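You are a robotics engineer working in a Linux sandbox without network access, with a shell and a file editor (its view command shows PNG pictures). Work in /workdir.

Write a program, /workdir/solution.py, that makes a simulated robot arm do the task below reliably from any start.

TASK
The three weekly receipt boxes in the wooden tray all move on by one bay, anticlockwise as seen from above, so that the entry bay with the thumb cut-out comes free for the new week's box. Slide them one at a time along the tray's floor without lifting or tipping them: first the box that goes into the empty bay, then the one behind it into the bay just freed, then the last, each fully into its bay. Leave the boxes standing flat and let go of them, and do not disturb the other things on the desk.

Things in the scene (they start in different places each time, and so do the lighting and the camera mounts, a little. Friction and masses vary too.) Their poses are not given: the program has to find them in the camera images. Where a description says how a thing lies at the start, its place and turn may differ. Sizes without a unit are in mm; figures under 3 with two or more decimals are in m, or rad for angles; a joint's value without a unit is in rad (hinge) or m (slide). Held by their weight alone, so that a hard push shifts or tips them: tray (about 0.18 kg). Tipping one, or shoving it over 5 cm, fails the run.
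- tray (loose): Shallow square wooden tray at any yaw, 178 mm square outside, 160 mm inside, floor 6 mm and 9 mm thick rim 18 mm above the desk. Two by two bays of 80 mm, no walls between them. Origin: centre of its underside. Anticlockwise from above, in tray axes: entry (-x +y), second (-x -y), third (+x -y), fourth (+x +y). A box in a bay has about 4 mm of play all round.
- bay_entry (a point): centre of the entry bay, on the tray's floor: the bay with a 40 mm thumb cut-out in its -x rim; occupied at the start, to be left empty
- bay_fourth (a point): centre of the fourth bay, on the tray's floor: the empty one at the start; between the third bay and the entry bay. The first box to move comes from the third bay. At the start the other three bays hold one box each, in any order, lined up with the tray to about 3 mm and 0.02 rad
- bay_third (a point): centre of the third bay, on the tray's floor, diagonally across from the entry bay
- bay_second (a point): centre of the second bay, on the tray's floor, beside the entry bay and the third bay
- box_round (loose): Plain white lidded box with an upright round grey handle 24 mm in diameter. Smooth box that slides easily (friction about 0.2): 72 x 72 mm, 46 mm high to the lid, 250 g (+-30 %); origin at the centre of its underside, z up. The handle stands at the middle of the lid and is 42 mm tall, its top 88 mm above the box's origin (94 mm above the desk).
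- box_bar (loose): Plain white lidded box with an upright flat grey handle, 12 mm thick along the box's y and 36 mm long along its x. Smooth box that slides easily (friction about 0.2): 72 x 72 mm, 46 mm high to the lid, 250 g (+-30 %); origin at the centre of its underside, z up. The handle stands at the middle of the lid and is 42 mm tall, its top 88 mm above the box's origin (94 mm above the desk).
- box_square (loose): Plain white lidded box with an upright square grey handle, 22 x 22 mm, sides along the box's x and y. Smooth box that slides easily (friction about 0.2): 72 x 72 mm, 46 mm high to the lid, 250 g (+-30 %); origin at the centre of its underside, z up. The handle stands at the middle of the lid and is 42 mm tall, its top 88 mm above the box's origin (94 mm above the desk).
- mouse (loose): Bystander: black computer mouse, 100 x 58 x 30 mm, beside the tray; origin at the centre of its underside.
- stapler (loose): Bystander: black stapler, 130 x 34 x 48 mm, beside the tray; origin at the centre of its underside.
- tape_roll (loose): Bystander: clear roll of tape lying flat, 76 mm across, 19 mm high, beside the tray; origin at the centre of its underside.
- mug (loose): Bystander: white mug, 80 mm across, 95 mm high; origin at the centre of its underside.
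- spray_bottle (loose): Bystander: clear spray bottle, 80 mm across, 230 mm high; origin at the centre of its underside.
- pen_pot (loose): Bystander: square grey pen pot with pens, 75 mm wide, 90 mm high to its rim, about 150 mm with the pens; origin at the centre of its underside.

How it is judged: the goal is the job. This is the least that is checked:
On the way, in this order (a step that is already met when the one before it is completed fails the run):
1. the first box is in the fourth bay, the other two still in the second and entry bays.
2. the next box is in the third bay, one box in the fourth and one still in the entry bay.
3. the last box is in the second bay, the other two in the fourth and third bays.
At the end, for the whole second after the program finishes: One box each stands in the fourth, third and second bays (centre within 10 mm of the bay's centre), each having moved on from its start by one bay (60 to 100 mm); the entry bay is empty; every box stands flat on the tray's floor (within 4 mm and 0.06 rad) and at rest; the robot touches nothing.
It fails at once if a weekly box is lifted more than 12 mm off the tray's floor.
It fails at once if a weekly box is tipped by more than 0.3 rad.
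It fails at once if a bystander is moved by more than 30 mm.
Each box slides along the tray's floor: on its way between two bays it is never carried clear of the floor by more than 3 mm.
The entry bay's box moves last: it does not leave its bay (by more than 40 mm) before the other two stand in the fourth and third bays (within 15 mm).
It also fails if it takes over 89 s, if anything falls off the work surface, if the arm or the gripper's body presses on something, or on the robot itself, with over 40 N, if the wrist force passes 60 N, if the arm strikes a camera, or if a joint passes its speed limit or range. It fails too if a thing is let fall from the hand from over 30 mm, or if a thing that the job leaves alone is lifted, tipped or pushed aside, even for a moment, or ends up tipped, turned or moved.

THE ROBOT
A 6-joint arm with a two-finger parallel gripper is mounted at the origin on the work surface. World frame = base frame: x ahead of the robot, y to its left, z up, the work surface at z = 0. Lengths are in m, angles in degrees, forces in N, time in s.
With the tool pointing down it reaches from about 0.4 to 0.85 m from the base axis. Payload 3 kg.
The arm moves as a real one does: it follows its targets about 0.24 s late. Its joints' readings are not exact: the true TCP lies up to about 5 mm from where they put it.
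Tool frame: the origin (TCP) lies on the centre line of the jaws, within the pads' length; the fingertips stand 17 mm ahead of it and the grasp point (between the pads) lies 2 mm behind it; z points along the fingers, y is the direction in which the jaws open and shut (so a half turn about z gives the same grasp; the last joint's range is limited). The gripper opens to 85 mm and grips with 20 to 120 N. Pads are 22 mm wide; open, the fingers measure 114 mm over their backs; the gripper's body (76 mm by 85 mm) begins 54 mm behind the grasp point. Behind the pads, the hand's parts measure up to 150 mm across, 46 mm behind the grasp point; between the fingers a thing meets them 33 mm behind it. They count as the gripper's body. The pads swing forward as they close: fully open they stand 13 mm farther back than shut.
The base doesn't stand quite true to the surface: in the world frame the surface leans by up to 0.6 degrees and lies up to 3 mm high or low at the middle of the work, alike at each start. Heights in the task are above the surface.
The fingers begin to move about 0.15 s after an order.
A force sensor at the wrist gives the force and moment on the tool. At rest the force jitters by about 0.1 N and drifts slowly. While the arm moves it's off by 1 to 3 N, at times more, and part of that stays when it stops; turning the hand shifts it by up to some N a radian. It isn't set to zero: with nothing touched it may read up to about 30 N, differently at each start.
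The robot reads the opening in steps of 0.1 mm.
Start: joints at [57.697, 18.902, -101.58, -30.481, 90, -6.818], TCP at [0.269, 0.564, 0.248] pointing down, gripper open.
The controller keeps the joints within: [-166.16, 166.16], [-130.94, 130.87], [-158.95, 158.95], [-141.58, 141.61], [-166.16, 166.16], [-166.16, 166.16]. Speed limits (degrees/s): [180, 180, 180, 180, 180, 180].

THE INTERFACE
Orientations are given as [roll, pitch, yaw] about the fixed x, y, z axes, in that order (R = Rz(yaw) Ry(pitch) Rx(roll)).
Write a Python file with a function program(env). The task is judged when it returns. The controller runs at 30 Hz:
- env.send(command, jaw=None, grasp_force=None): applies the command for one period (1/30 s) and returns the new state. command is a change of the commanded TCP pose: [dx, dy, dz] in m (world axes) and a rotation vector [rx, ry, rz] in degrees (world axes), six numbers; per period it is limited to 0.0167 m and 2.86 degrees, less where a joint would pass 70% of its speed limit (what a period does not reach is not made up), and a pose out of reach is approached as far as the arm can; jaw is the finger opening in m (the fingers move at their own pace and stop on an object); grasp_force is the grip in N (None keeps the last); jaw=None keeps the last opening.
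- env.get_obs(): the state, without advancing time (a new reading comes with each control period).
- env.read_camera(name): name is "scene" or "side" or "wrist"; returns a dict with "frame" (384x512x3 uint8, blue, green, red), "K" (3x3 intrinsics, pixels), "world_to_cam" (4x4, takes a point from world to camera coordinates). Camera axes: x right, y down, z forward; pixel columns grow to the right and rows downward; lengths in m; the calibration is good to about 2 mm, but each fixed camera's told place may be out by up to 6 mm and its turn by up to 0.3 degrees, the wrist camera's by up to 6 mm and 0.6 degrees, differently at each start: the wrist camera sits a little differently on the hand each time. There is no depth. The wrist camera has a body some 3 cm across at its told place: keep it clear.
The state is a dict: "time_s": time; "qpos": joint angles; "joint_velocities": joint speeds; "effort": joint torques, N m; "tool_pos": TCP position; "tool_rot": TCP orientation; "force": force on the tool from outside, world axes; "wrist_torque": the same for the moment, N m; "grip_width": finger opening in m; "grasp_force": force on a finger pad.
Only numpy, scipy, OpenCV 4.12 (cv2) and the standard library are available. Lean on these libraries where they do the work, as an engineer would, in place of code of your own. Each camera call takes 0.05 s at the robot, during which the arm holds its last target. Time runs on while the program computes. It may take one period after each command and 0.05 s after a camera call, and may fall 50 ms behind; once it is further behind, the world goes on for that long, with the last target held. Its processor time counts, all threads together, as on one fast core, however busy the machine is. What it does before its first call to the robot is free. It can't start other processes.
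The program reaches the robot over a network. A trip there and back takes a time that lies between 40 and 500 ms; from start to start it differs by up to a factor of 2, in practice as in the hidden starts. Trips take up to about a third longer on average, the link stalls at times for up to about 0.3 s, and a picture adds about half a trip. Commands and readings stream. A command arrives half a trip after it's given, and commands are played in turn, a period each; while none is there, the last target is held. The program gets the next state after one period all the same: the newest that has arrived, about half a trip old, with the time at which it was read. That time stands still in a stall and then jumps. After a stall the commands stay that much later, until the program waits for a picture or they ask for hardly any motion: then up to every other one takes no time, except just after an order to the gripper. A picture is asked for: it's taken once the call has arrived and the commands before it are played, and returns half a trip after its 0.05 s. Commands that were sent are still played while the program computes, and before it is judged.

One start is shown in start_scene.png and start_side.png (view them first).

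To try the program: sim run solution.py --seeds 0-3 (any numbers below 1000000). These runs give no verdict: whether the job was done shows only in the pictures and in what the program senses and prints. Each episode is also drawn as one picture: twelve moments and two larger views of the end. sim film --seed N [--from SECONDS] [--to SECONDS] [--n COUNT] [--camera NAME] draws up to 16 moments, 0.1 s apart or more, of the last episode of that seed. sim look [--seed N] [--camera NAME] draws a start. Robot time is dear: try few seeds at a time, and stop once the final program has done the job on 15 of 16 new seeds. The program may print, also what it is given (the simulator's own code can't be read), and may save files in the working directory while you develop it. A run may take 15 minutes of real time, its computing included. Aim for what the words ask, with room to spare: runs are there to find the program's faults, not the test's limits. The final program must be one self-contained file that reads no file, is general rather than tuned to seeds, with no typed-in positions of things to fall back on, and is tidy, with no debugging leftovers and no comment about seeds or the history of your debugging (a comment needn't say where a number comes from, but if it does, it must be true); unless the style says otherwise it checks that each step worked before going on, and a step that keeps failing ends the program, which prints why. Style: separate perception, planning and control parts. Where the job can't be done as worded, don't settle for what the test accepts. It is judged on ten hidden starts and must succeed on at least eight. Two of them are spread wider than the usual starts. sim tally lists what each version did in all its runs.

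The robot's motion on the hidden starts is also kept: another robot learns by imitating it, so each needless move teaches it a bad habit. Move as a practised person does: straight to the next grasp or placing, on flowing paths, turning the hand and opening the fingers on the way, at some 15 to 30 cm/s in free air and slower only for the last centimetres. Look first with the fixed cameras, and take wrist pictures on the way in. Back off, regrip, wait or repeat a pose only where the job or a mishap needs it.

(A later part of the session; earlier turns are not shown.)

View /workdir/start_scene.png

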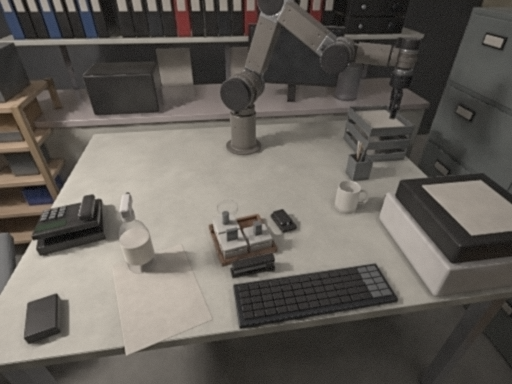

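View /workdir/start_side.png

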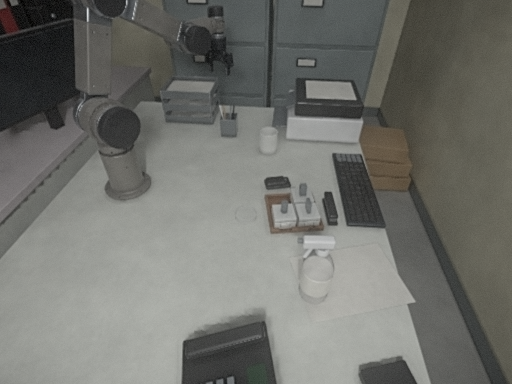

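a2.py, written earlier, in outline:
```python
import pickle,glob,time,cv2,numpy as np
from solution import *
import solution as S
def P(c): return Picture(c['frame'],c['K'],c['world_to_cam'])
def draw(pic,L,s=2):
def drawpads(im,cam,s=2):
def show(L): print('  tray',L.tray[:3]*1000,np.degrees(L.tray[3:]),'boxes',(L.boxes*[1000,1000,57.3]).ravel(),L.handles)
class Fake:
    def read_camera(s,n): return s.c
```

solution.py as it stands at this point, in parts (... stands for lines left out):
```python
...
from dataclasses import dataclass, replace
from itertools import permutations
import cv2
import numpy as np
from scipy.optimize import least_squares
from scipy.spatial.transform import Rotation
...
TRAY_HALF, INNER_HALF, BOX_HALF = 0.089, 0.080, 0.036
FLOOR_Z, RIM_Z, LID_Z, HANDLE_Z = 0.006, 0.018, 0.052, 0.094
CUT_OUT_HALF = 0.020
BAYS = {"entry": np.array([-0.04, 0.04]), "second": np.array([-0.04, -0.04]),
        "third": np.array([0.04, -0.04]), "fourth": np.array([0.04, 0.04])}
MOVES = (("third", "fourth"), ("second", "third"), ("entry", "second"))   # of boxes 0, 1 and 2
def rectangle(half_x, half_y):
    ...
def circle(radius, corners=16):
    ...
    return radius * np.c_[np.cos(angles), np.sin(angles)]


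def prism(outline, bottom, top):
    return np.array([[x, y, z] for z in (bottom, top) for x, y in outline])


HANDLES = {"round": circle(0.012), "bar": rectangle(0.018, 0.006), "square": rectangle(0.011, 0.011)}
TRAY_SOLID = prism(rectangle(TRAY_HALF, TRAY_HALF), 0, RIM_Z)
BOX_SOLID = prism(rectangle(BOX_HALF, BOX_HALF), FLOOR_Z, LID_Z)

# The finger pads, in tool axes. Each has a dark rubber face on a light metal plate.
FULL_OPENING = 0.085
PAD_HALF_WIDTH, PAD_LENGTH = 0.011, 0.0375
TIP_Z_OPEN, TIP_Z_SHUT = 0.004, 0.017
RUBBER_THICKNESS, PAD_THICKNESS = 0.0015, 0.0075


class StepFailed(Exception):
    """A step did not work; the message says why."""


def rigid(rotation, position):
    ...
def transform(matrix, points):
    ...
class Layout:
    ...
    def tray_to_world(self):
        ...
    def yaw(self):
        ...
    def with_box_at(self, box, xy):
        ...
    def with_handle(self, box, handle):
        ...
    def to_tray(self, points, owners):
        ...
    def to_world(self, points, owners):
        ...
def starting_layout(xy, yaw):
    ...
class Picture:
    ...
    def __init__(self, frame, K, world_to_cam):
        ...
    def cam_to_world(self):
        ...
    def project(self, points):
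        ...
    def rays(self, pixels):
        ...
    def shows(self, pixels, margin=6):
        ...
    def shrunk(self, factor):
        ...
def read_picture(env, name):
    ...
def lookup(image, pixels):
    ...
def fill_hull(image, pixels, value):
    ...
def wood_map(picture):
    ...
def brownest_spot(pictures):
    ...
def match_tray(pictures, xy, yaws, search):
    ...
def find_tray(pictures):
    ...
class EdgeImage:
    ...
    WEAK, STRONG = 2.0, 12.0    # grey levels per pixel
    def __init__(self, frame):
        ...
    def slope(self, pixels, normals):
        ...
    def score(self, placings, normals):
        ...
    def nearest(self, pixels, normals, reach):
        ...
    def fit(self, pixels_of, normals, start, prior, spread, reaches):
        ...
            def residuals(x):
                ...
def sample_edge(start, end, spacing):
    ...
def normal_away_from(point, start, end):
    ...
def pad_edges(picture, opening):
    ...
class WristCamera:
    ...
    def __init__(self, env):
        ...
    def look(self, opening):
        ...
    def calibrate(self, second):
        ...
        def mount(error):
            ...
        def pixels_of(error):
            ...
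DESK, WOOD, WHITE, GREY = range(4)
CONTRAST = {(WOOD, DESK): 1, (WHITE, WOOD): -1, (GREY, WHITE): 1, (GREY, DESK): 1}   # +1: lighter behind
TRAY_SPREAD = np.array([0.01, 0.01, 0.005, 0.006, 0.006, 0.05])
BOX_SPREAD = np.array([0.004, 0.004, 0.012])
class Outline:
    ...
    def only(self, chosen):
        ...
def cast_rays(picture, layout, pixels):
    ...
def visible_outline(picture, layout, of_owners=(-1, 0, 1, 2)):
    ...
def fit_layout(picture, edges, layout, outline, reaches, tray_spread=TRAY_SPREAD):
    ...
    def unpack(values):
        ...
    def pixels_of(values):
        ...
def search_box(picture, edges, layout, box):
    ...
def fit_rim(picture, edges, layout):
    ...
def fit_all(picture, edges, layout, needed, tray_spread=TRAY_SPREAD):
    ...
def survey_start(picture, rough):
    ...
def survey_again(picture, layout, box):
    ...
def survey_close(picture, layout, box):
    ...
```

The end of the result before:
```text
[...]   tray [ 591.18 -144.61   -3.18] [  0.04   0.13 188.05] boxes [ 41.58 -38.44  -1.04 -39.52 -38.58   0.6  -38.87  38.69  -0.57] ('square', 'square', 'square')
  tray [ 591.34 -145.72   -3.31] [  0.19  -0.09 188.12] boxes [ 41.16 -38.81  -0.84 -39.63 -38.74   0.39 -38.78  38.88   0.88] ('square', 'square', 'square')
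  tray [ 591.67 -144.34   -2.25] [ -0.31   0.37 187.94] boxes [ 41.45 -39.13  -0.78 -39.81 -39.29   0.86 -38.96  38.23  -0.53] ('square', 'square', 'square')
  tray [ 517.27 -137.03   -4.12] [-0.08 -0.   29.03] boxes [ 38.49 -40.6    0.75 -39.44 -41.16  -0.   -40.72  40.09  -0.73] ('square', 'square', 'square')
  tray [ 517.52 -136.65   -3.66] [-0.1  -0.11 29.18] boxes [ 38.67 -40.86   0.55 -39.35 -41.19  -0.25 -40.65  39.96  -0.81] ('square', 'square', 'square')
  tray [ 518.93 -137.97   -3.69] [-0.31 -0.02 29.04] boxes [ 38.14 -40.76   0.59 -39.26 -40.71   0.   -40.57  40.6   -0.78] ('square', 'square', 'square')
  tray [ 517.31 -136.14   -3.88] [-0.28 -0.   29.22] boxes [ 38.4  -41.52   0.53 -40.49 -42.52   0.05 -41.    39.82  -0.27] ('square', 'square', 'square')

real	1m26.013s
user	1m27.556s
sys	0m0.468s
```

```bash
cd /workdir; python - <<'E'
s=open('solution.py').read()
s=s.replace('''HANDLES = {"round": circle(0.012), "bar": rectangle(0.018, 0.006), "square": rectangle(0.011, 0.011)}
TRAY_SOLID = prism(rectangle(TRAY_HALF, TRAY_HALF), 0, RIM_Z)
BOX_SOLID = prism(rectangle(BOX_HALF, BOX_HALF), FLOOR_Z, LID_Z)
''','''HANDLE_SIZES = {"round": (0.024, 0.024), "bar": (0.036, 0.012), "square": (0.022, 0.022)}

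# The outlines as the wrist camera sees them: a little off the true sizes, as measured in its pictures.
HANDLES = {"round": circle(0.0115), "bar": rectangle(0.0172, 0.0053), "square": rectangle(0.0108, 0.0108)}
TRAY_SOLID = prism(rectangle(TRAY_HALF + 0.0003, TRAY_HALF + 0.0003), 0, RIM_Z)
BOX_SOLID = prism(rectangle(BOX_HALF - 0.0003, BOX_HALF - 0.0003), FLOOR_Z, LID_Z)
''').replace("0.0015, 0.0075","0.0015, 0.0066")
open('solution.py','w').write(s)
E
cat > a4.py <<'E'
from a2 import *
rows=[]
for f in sorted(glob.glob('data/p_*')):
    d=pickle.load(open(f,'rb'))
    e=Fake(); e.c,e.o=d['pics'][1][:2]; cam=WristCamera(e); pic=cam.look(.085)
    E=cam.tool_to_cam@np.linalg.inv(cam.told_tool_to_cam); print('  mount',E[:3,3]*1000,Rotation.from_matrix(E[:3,:3]).as_rotvec(degrees=True))
    p=Picture(pic.frame,pic.K,cam.tool_to_cam); pts,n=pad_edges(p,cam.opening); px=p.project(pts); dd,w=EdgeImage(pic.frame).nearest(px,n,4)
    br=np.r_[0,np.nonzero(np.abs(np.diff(n,axis=0)).sum(1)>1e-6)[0]+1,len(n)]
    for a,b in zip(br[:-1],br[1:]): print('    ',a,b,dd[a:b][::max(1,(b-a)//6)],w[a:b].mean().round(2))
    im=cv2.resize((255*(pic.frame/255.)**.6).astype(np.uint8),None,fx=4,fy=4,interpolation=cv2.INTER_CUBIC); drawpads(im,cam,4); rows.append(im[1000:,240:])
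cv2.imwrite('data/m2.png',np.vstack(rows))
E
python a4.py; python a2.py
```

View /workdir/data/m2.png

View /workdir/data/m.png

```text
  mount [-1.65  0.42 -3.01] [-0.03 -0.03 -0.24]
     0 18 [-1.32 -0.05 -0.01  0.01  0.01  0.22] 1.0
     18 45 [-0.14  0.15  0.05  0.02  0.03 -0.05 -3.5 ] 0.9
     45 79 [-3.31 -0.16 -0.01 -0.18  0.2   0.19  0.3 ] 0.99
     79 97 [0.72 0.84 0.54 0.43 0.67 0.55] 1.0
     97 100 [-0.25 -0.22 -0.04] 1.0
     100 118 [-1.06  0.05  0.06  0.06  0.08 -0.3 ] 1.0
     118 145 [-0.46  0.01 -0.03  0.25 -0.   -0.23 -0.1 ] 1.0
     145 179 [-3.77 -1.32 -1.19 -1.09 -0.83 -1.18 -0.8 ] 1.0
     179 197 [-0.1  -0.32 -0.05 -0.19 -0.22 -0.12] 1.0
     197 200 [0.79 0.72 0.73] 1.0
  mount [ 2.6   3.53 -2.26] [-0.04 -0.33 -0.35]
     0 18 [-0.93 -0.26 -0.14 -0.18 -0.28 -0.16] 1.0
     18 45 [-0.33 -0.46 -0.21 -0.37 -0.15 -0.22 -4.  ] 0.85
     45 79 [-3.68 -0.04 -0.32 -0.06 -0.03 -0.27 -0.32] 1.0
     79 97 [0.53 0.57 0.4  0.51 0.63 0.57] 1.0
     97 100 [0.11 0.04 0.31] 1.0
     100 118 [-1.12  0.04  0.06  0.08  0.11  0.09] 1.0
     118 145 [-0.34 -0.26 -0.07 -0.05 -0.19 -0.24 -4.19] 0.89
     145 179 [-3.22 -0.59 -0.57 -0.51 -0.51 -0.37 -0.49] 1.0
     179 197 [-0.3  -0.43 -0.47 -0.38 -0.51 -0.39] 1.0
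     197 200 [0.31 0.33 0.33] 1.0
  mount [ 0.6   0.32 -3.98] [-0.06 -0.19 -0.22]
     0 18 [-3.79 -0.33 -0.06 -0.09 -0.31 -0.12] 0.98
     18 45 [-0.56 -0.6  -0.61 -0.83 -0.82 -0.84 -3.86] 0.85
     45 79 [-1.85 -0.26 -0.01 -0.13 -0.07 -0.14 -0.  ] 1.0
     79 97 [0.38 0.44 0.19 0.43 0.35 0.48] 1.0
     97 100 [0.11 0.15 0.07] 1.0
     100 118 [-1.2   0.03  0.04  0.08  0.11  0.08] 1.0
     118 145 [-0.36 -0.22 -0.18 -0.04 -0.07 -0.09 -0.24] 1.0
     145 179 [-3.43 -0.76 -0.64 -0.45 -0.45 -0.13 -0.47] 1.0
     179 197 [-0.26 -0.08 -0.18 -0.32 -0.22 -0.31] 1.0
     197 200 [0.59 0.45 0.32] 1.0
0.2501802444458008
  tray [559.48 112.86   0.  ] [  0.   0. 265.] boxes [ 40. -40.   0. -40. -40.   0. -40.  40.   0.] ('square', 'square', 'square')
0.06386065483093262 0.23612427711486816
  tray [571.3   93.74  -1.85] [ -0.13  -0.37 262.44] boxes [ 39.59 -39.4    0.02 -38.78 -40.53  -0.38 -40.37  39.38   0.34] ('square', 'bar', 'round')
  mount [-1.65  0.4  -3.01] [-0.04 -0.03 -0.24]
  tray [571.5   94.26  -1.78] [ -0.11  -0.2  262.38] boxes [ 39.56 -39.31   0.02 -38.82 -40.68  -0.36 -40.53  39.73   0.41] ('square', 'bar', 'round')
  tray [573.43  91.48  -2.13] [  0.24  -0.32 262.54] boxes [ 38.43 -39.31  -0.12 -40.42 -40.33  -0.54 -41.81  39.43   0.23] ('square', 'bar', 'round')
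  tray [571.86  95.    -2.37] [ -0.02  -0.36 262.48] boxes [ 39.74 -39.46  -0.09 -38.81 -40.4   -0.45 -40.49  39.92   0.6 ] ('square', 'bar', 'round')
0.2517828941345215
  tray [ 587.41 -134.19    0.  ] [  0.   0. 190.] boxes [ 40. -40.   0. -40. -40.   0. -40.  40.   0.] ('square', 'square', 'square')
0.052635908126831055 0.24230146408081055
  tray [ 591.02 -144.97   -2.48] [  0.18   0.14 187.92] boxes [ 41.38 -38.27  -0.32 -39.48 -38.62   0.29 -38.86  38.83  -0.47] ('bar', 'round', 'square')
  mount [ 2.6   3.53 -2.25] [-0.04 -0.33 -0.35]
  tray [ 591.27 -144.75   -2.54] [  0.23   0.11 187.94] boxes [ 41.75 -38.25  -0.75 -39.43 -38.44   0.54 -38.82  38.92  -0.58] ('bar', 'round', 'square')
  tray [ 591.55 -145.64   -2.5 ] [  0.24  -0.   188.03] boxes [ 41.17 -38.74  -0.76 -39.56 -38.74   0.3  -38.73  39.23  -0.12] ('bar', 'round', 'square')
  tray [ 591.55 -144.59   -1.85] [ -0.13   0.48 187.88] boxes [ 41.31 -38.91  -0.68 -40.07 -39.12   0.68 -39.13  38.4   -0.5 ] ('bar', 'round', 'square')
0.2782299518585205
  tray [ 517.66 -133.16    0.  ] [ 0.  0. 30.] boxes [ 40. -40.   0. -40. -40.   0. -40.  40.   0.] ('square', 'square', 'square')
0.06795811653137207 0.2576727867126465
  tray [ 517.75 -137.37   -2.53] [-0.36  0.11 28.96] boxes [ 38.61 -40.48   0.37 -39.01 -40.99   0.02 -40.43  40.13  -0.67] ('square', 'bar', 'round')
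  mount [ 0.6   0.32 -3.99] [-0.06 -0.19 -0.22]
  tray [ 517.9  -136.8    -2.85] [-0.28 -0.11 29.13] boxes [ 38.68 -40.82   0.5  -38.99 -41.06  -0.18 -40.7   40.09  -0.83] ('square', 'bar', 'round')
  tray [ 519.03 -137.91   -2.55] [-0.46 -0.01 28.83] boxes [ 38.33 -40.36   0.7  -39.07 -40.4    0.1  -40.56  40.73  -0.75] ('square', 'bar', 'round')
  tray [ 517.64 -136.09   -3.22] [-0.56  0.01 29.16] boxes [ 38.39 -41.71   0.5  -38.32 -42.47   0.01 -41.2   39.87  -0.41] ('square', 'bar', 'round')
```

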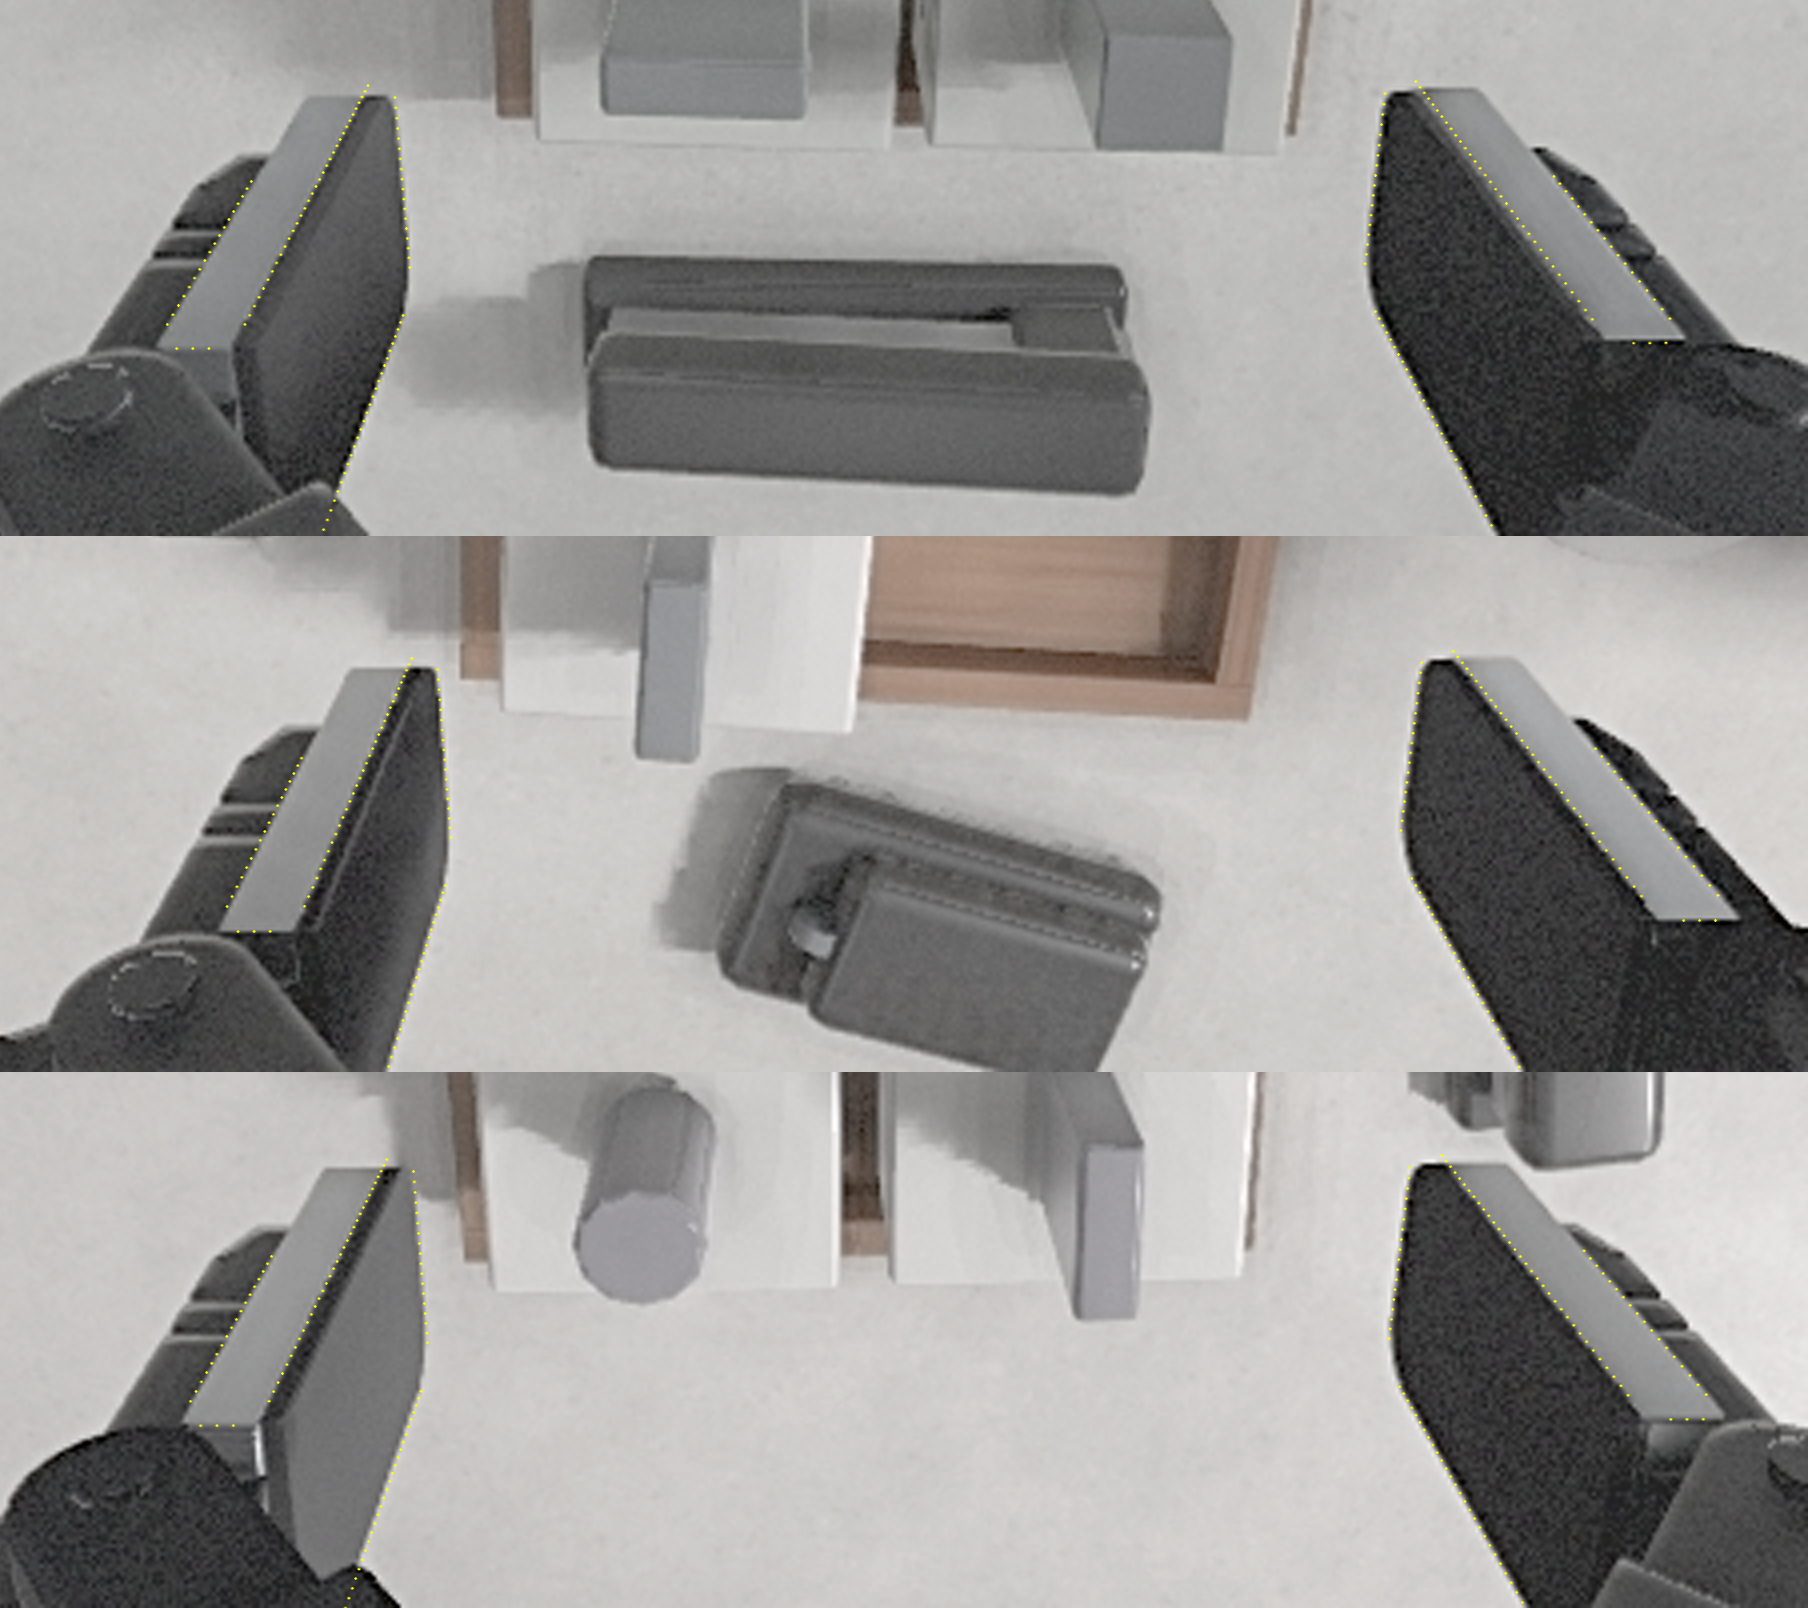

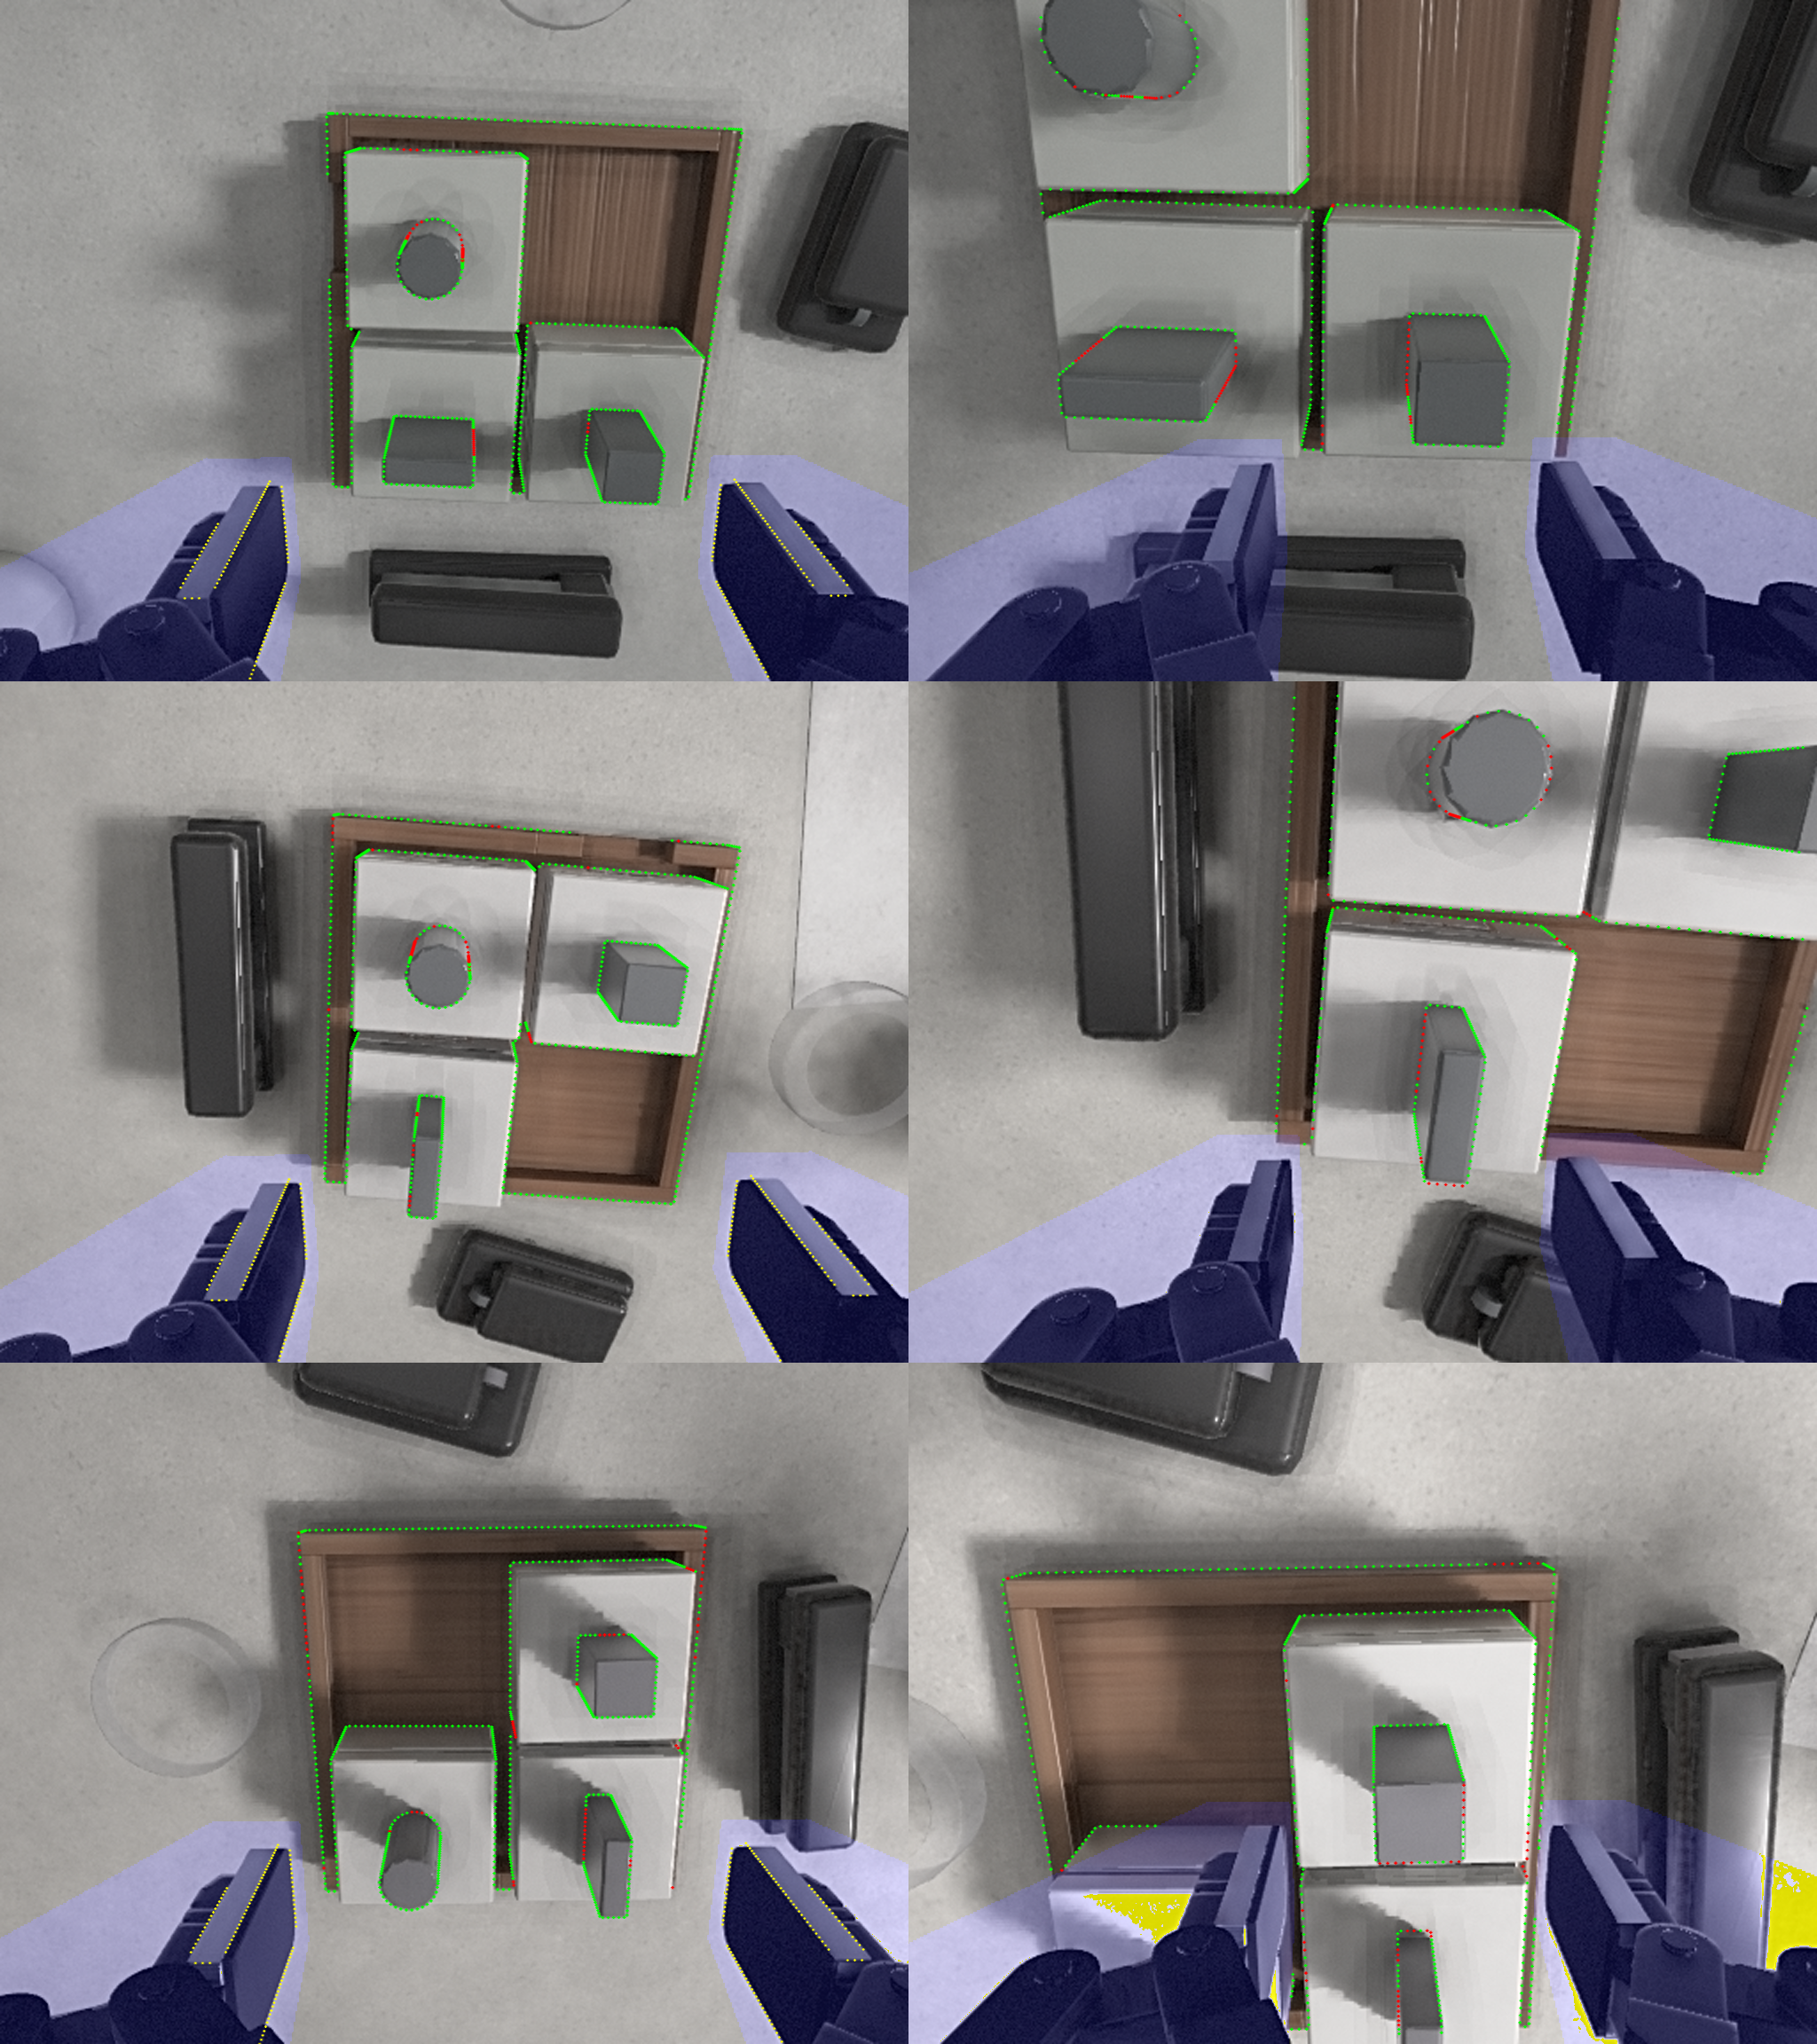

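```bash
cd /workdir; cat >> solution.py <<'E'


# ------------------------------------------------------------------------------------------------
# Planning. A pose is x, y, z, yaw with the hand pointing down; a path is one change of pose a period.
# ------------------------------------------------------------------------------------------------
PERIOD = 1 / 30
GRIP_Z, HOP_Z, VIEW_Z = 0.081, 0.128, 0.210     # heights of the TCP above the desk
VIEW_AHEAD = 0.025              # the camera looks back past the fingers, so the hand stands ahead
TRAVEL_SPEED, SLIDE_SPEED = 0.30, 0.12
TURN_SPEED = 1.0
FINGER_CLEARANCE = 0.010
IN_BAY = 0.004                  # how near a box's centre must be to its bay's


def stroke(change, duration, ramp=np.inf):
    """A straight path whose speed rises and falls smoothly, each for at most `ramp` seconds."""
    count = max(2, round(duration / PERIOD))
    phase = (np.arange(count) + 0.5) / count
    speed = np.sin(np.pi / 2 * np.minimum(np.minimum(phase, 1 - phase) / min(0.5, ramp / duration), 1)) ** 2
    return np.outer(speed / speed.sum(), change)


def blend(first, second, overlap):
    """One path after another, the second setting off `overlap` seconds before the first ends."""
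    shared = min(round(overlap / PERIOD), len(first), len(second))
    path = np.vstack([first, second[shared:]])
    path[len(first) - shared:len(first)] += second[:shared]
    return path


def straight(change, speed=TRAVEL_SPEED, ramp=0.4):
    cruise = max(np.linalg.norm(change[:3]) / speed, abs(change[3]) / TURN_SPEED)
    return stroke(change, max(cruise, ramp) + ramp, ramp)


def hand_yaw(layout, current):
    """The nearest yaw that squares the jaws with the tray, and so with every handle."""
    return current + (layout.yaw - current + np.pi / 4) % (np.pi / 2) - np.pi / 4


def pose_over(layout, xy, height, current_yaw):
    position = transform(layout.tray_to_world, np.r_[xy, height])
    return np.r_[position[:2], layout.tray[2] + height, hand_yaw(layout, current_yaw)]


def view_pose(layout, current_yaw):
    pose = pose_over(layout, (0, 0), VIEW_Z, current_yaw)
    return pose + VIEW_AHEAD * np.array([np.cos(pose[3]), np.sin(pose[3]), 0, 0])


def path_over_handles(layout, start, goal):
    """An arch that lifts the fingertips clear of the handles before crossing and then comes down."""
    top = max(start[2], goal[2], layout.tray[2] + HOP_Z)
    up, down = np.array([0, 0, top - start[2], 0]), np.array([0, 0, goal[2] - top, 0])
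    path = straight(goal - start - up - down)
    if up[2] > 0.002:
        path = blend(straight(up, ramp=0.25), path, overlap=0.2 + 3 * max(0, top - layout.tray[2] - HOP_Z))
    else:
        path += stroke(up, len(path) * PERIOD)
    spare = max(0, top - layout.tray[2] - HOP_Z)
    return blend(path, straight(down, speed=0.22, ramp=0.33), overlap=0.28 + 5 * spare)


@dataclass
class Slide:
    """How one box is taken to its bay."""
    grip: np.ndarray        # the pose in which the handle is taken
    path: np.ndarray
    width: float            # of the handle between the jaws
    opening: float          # of the jaws before and after


def plan_slide(layout, box, current_yaw):
    turn = hand_yaw(layout, current_yaw) - layout.yaw
    jaw_axis = int(abs(np.cos(turn)) > 0.5)
    source, target = (BAYS[bay] for bay in MOVES[box])
    # Closing jaws centre the box, so they aim a little to the side where it has more play.
    xy = layout.boxes[box, :2].copy()
    nearest_bay = min((source, target), key=lambda bay: np.linalg.norm(bay - xy))
    xy[jaw_axis] += np.clip((nearest_bay - xy)[jaw_axis] / 2, -0.0015, 0.0015)
    grip, end = (pose_over(layout, place, GRIP_Z, current_yaw) for place in (xy, target))
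    widest = max(size[jaw_axis] for size in HANDLE_SIZES.values())
    return Slide(grip, straight(end - grip, SLIDE_SPEED), HANDLE_SIZES[layout.handles[box]][jaw_axis],
                 widest + 2 * FINGER_CLEARANCE)


def distance_from_bay(layout, box):
    return np.linalg.norm(layout.boxes[box, :2] - BAYS[MOVES[box][1]])


# ------------------------------------------------------------------------------------------------
# Control
# ------------------------------------------------------------------------------------------------
GRIP_FORCE = 20.0
FORCE_LIMIT = 25.0              # change of the wrist force that stops a move
WIDTH_TOLERANCE = 0.003


class Arm:
    """Streams paths to the robot and keeps track of the commanded pose."""

    def __init__(self, env):
        self.env = env
        self.state = env.get_obs()
        self.pose = np.r_[self.state["tool_pos"], np.radians(self.state["tool_rot"][2])]

    def step(self, change=np.zeros(4), jaw=None):
        self.state = self.env.send(np.r_[change[:3], 0, 0, np.degrees(change[3])], jaw, GRIP_FORCE)
        self.pose = self.pose + change

    def follow(self, path, jaw=None, guarded=True):
        at_start = self.state["force"]
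        for change in path:
            self.step(change, jaw)
            jaw = None
            force = np.linalg.norm(self.state["force"] - at_start)
            if guarded and force > FORCE_LIMIT:
                raise StepFailed(f"the hand met {force:.0f} N of resistance")

    def wait_for(self, condition, failure, timeout=2.5):
        for _ in range(round(timeout / PERIOD)):
            if condition():
                return
            self.step()
        raise StepFailed(failure)

    def confirm_arrival(self):
        self.state = self.env.get_obs()
        self.wait_for(lambda: np.linalg.norm(self.state["tool_pos"] - self.pose[:3]) < 0.004,
                      "the arm did not reach its target")

    def holds(self, width):
        return abs(self.state["grip_width"] - width) < WIDTH_TOLERANCE and self.state["grasp_force"] > GRIP_FORCE / 4

    def grip(self, width):
        self.step(jaw=0.0)
        self.wait_for(lambda: self.holds(width), f"the fingers did not close on a {width * 1000:.0f} mm handle")

    def confirm_release(self, width):
        self.state = self.env.get_obs()
        self.wait_for(lambda: self.state["grip_width"] > width + WIDTH_TOLERANCE and not self.holds(width),
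                      "the fingers did not open")


# ------------------------------------------------------------------------------------------------
# The job
# ------------------------------------------------------------------------------------------------
ATTEMPTS = 3


class Job:
    def __init__(self, env):
        self.env, self.arm = env, Arm(env)
        self.camera = WristCamera(env)
        self.layout = None

    def run(self):
        self.approach()
        start = self.layout
        for box in range(len(MOVES)):
            self.move(box)
        self.look_from_above(box)
        for box, (_, bay) in enumerate(MOVES):
            print(f"{self.layout.handles[box]} box: {distance_from_bay(self.layout, box) * 1000:.1f} mm "
                  f"from the centre of the {bay} bay")
        shift = self.layout.tray - start.tray
        print(f"tray: within {np.linalg.norm(shift[:2]) * 1000:.1f} mm and {abs(np.degrees(shift[5])):.1f} degrees "
              "of where it was first seen")

    def approach(self):
        arm = self.arm
        rough = find_tray([read_picture(self.env, name) for name in ("scene", "side")])
        arm.follow(straight(view_pose(rough, arm.pose[3]) - arm.pose))
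        self.layout = survey_start(self.camera.look(FULL_OPENING), rough)
        arm.confirm_arrival()

    def move(self, box):
        for _ in range(ATTEMPTS):
            try:
                return self.slide(box)
            except StepFailed as failure:
                print(f"box {box + 1}: {failure}")
            self.look_from_above(box)
            if distance_from_bay(self.layout, box) < IN_BAY:
                return
        raise StepFailed(f"box {box + 1} is not in its bay after {ATTEMPTS} attempts")

    def slide(self, box):
        arm, bay = self.arm, MOVES[box][1]
        plan = plan_slide(self.layout, box, arm.pose[3])
        arm.follow(path_over_handles(self.layout, arm.pose, plan.grip), jaw=plan.opening)
        try:
            arm.grip(plan.width)
            arm.confirm_arrival()
            arm.follow(plan.path)
            if not arm.holds(plan.width):
                raise StepFailed("the handle slipped out of the fingers")
            arm.follow(np.zeros((4, 4)))
        finally:
            arm.step(jaw=plan.opening)
        picture = self.camera.look(plan.width)
        arm.confirm_release(plan.width)
        self.layout = self.layout.with_box_at(box, BAYS[bay])
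        seen = survey_close(picture, self.layout, box)
        if distance_from_bay(seen, box) > IN_BAY:
            raise StepFailed(f"it stands {distance_from_bay(seen, box) * 1000:.0f} mm off the {bay} bay")

    def look_from_above(self, box):
        arm = self.arm
        arm.follow(path_over_handles(self.layout, arm.pose, view_pose(self.layout, arm.pose[3])), guarded=False)
        self.layout = survey_again(self.camera.look(arm.state["grip_width"]), self.layout, box)


def program(env):
    try:
        Job(env).run()
    except StepFailed as failure:
        print(f"Stopped: {failure}.")
E
cat > rec.py <<'E'

import pickle
_program=program
class Rec:
    def __init__(s,env): s.e=env; s.ev=[]
    def send(s,c,jaw=None,g=None):
        o=s.e.send(c,jaw,g); s.ev.append(('send',np.array(c),jaw,o)); return o
    def get_obs(s):
        o=s.e.get_obs(); s.ev.append(('obs',o)); return o
    def read_camera(s,n):
        c=s.e.read_camera(n); s.ev.append(('cam',n,c)); return c
def program(env):
    r=Rec(env)
    try: _program(r)
    finally:
        c=[e[2] for e in r.ev if e[0]=='cam' and e[1]=='scene'][0]
        n='r_%d'%int(abs(c['world_to_cam'][0,3])*1e6); print(n)
        pickle.dump(r.ev,open('/workdir/data/%s.pkl'%n,'wb'))
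E
cat solution.py rec.py > dev.py; sim run dev.py --seeds 1-2
```

```text
seed 1: ran (46.27 s, 0.18 s of it while the program computed)
  peaks (forces smoothed over 0.04 s; joint_speed as a share of its limit): {'wrist_N': 47.99, 'joint_speed': 0.3}
  printed:
    box 1: the hand met 27 N of resistance
    box 1: box 1 is not clear in the wrist picture (25 of 94 edge points)
    box 2: box 2 is not clear in the wrist picture (29 of 118 edge points)
    box 2: box 2 is not clear in the wrist picture (33 of 116 edge points)
    box 2: box 2 is not clear in the wrist picture (36 of 103 edge points)
    box 3: the arm did not reach its target
    box 3: the hand met 26 N of resistance
    box 3: the arm did not reach its target
    Stopped: box 3 is not in its bay after 3 attempts.
    r_128576
seed 2: ran (23.46 s, 0.3 s of it while the program computed)
  peaks (forces smoothed over 0.04 s; joint_speed as a share of its limit): {'wrist_N': 41.41, 'joint_speed': 0.46}
  printed:
    box 1: the arm did not reach its target
    box 1: the arm did not reach its target
    box 1: the arm did not reach its target
    Stopped: box 1 is not in its bay after 3 attempts.
    r_91667
seed 1 drawn, picture: /workdir/pics/film_6_1.png
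seed 2 drawn, picture: /workdir/pics/film_6_2.png
2 run
```

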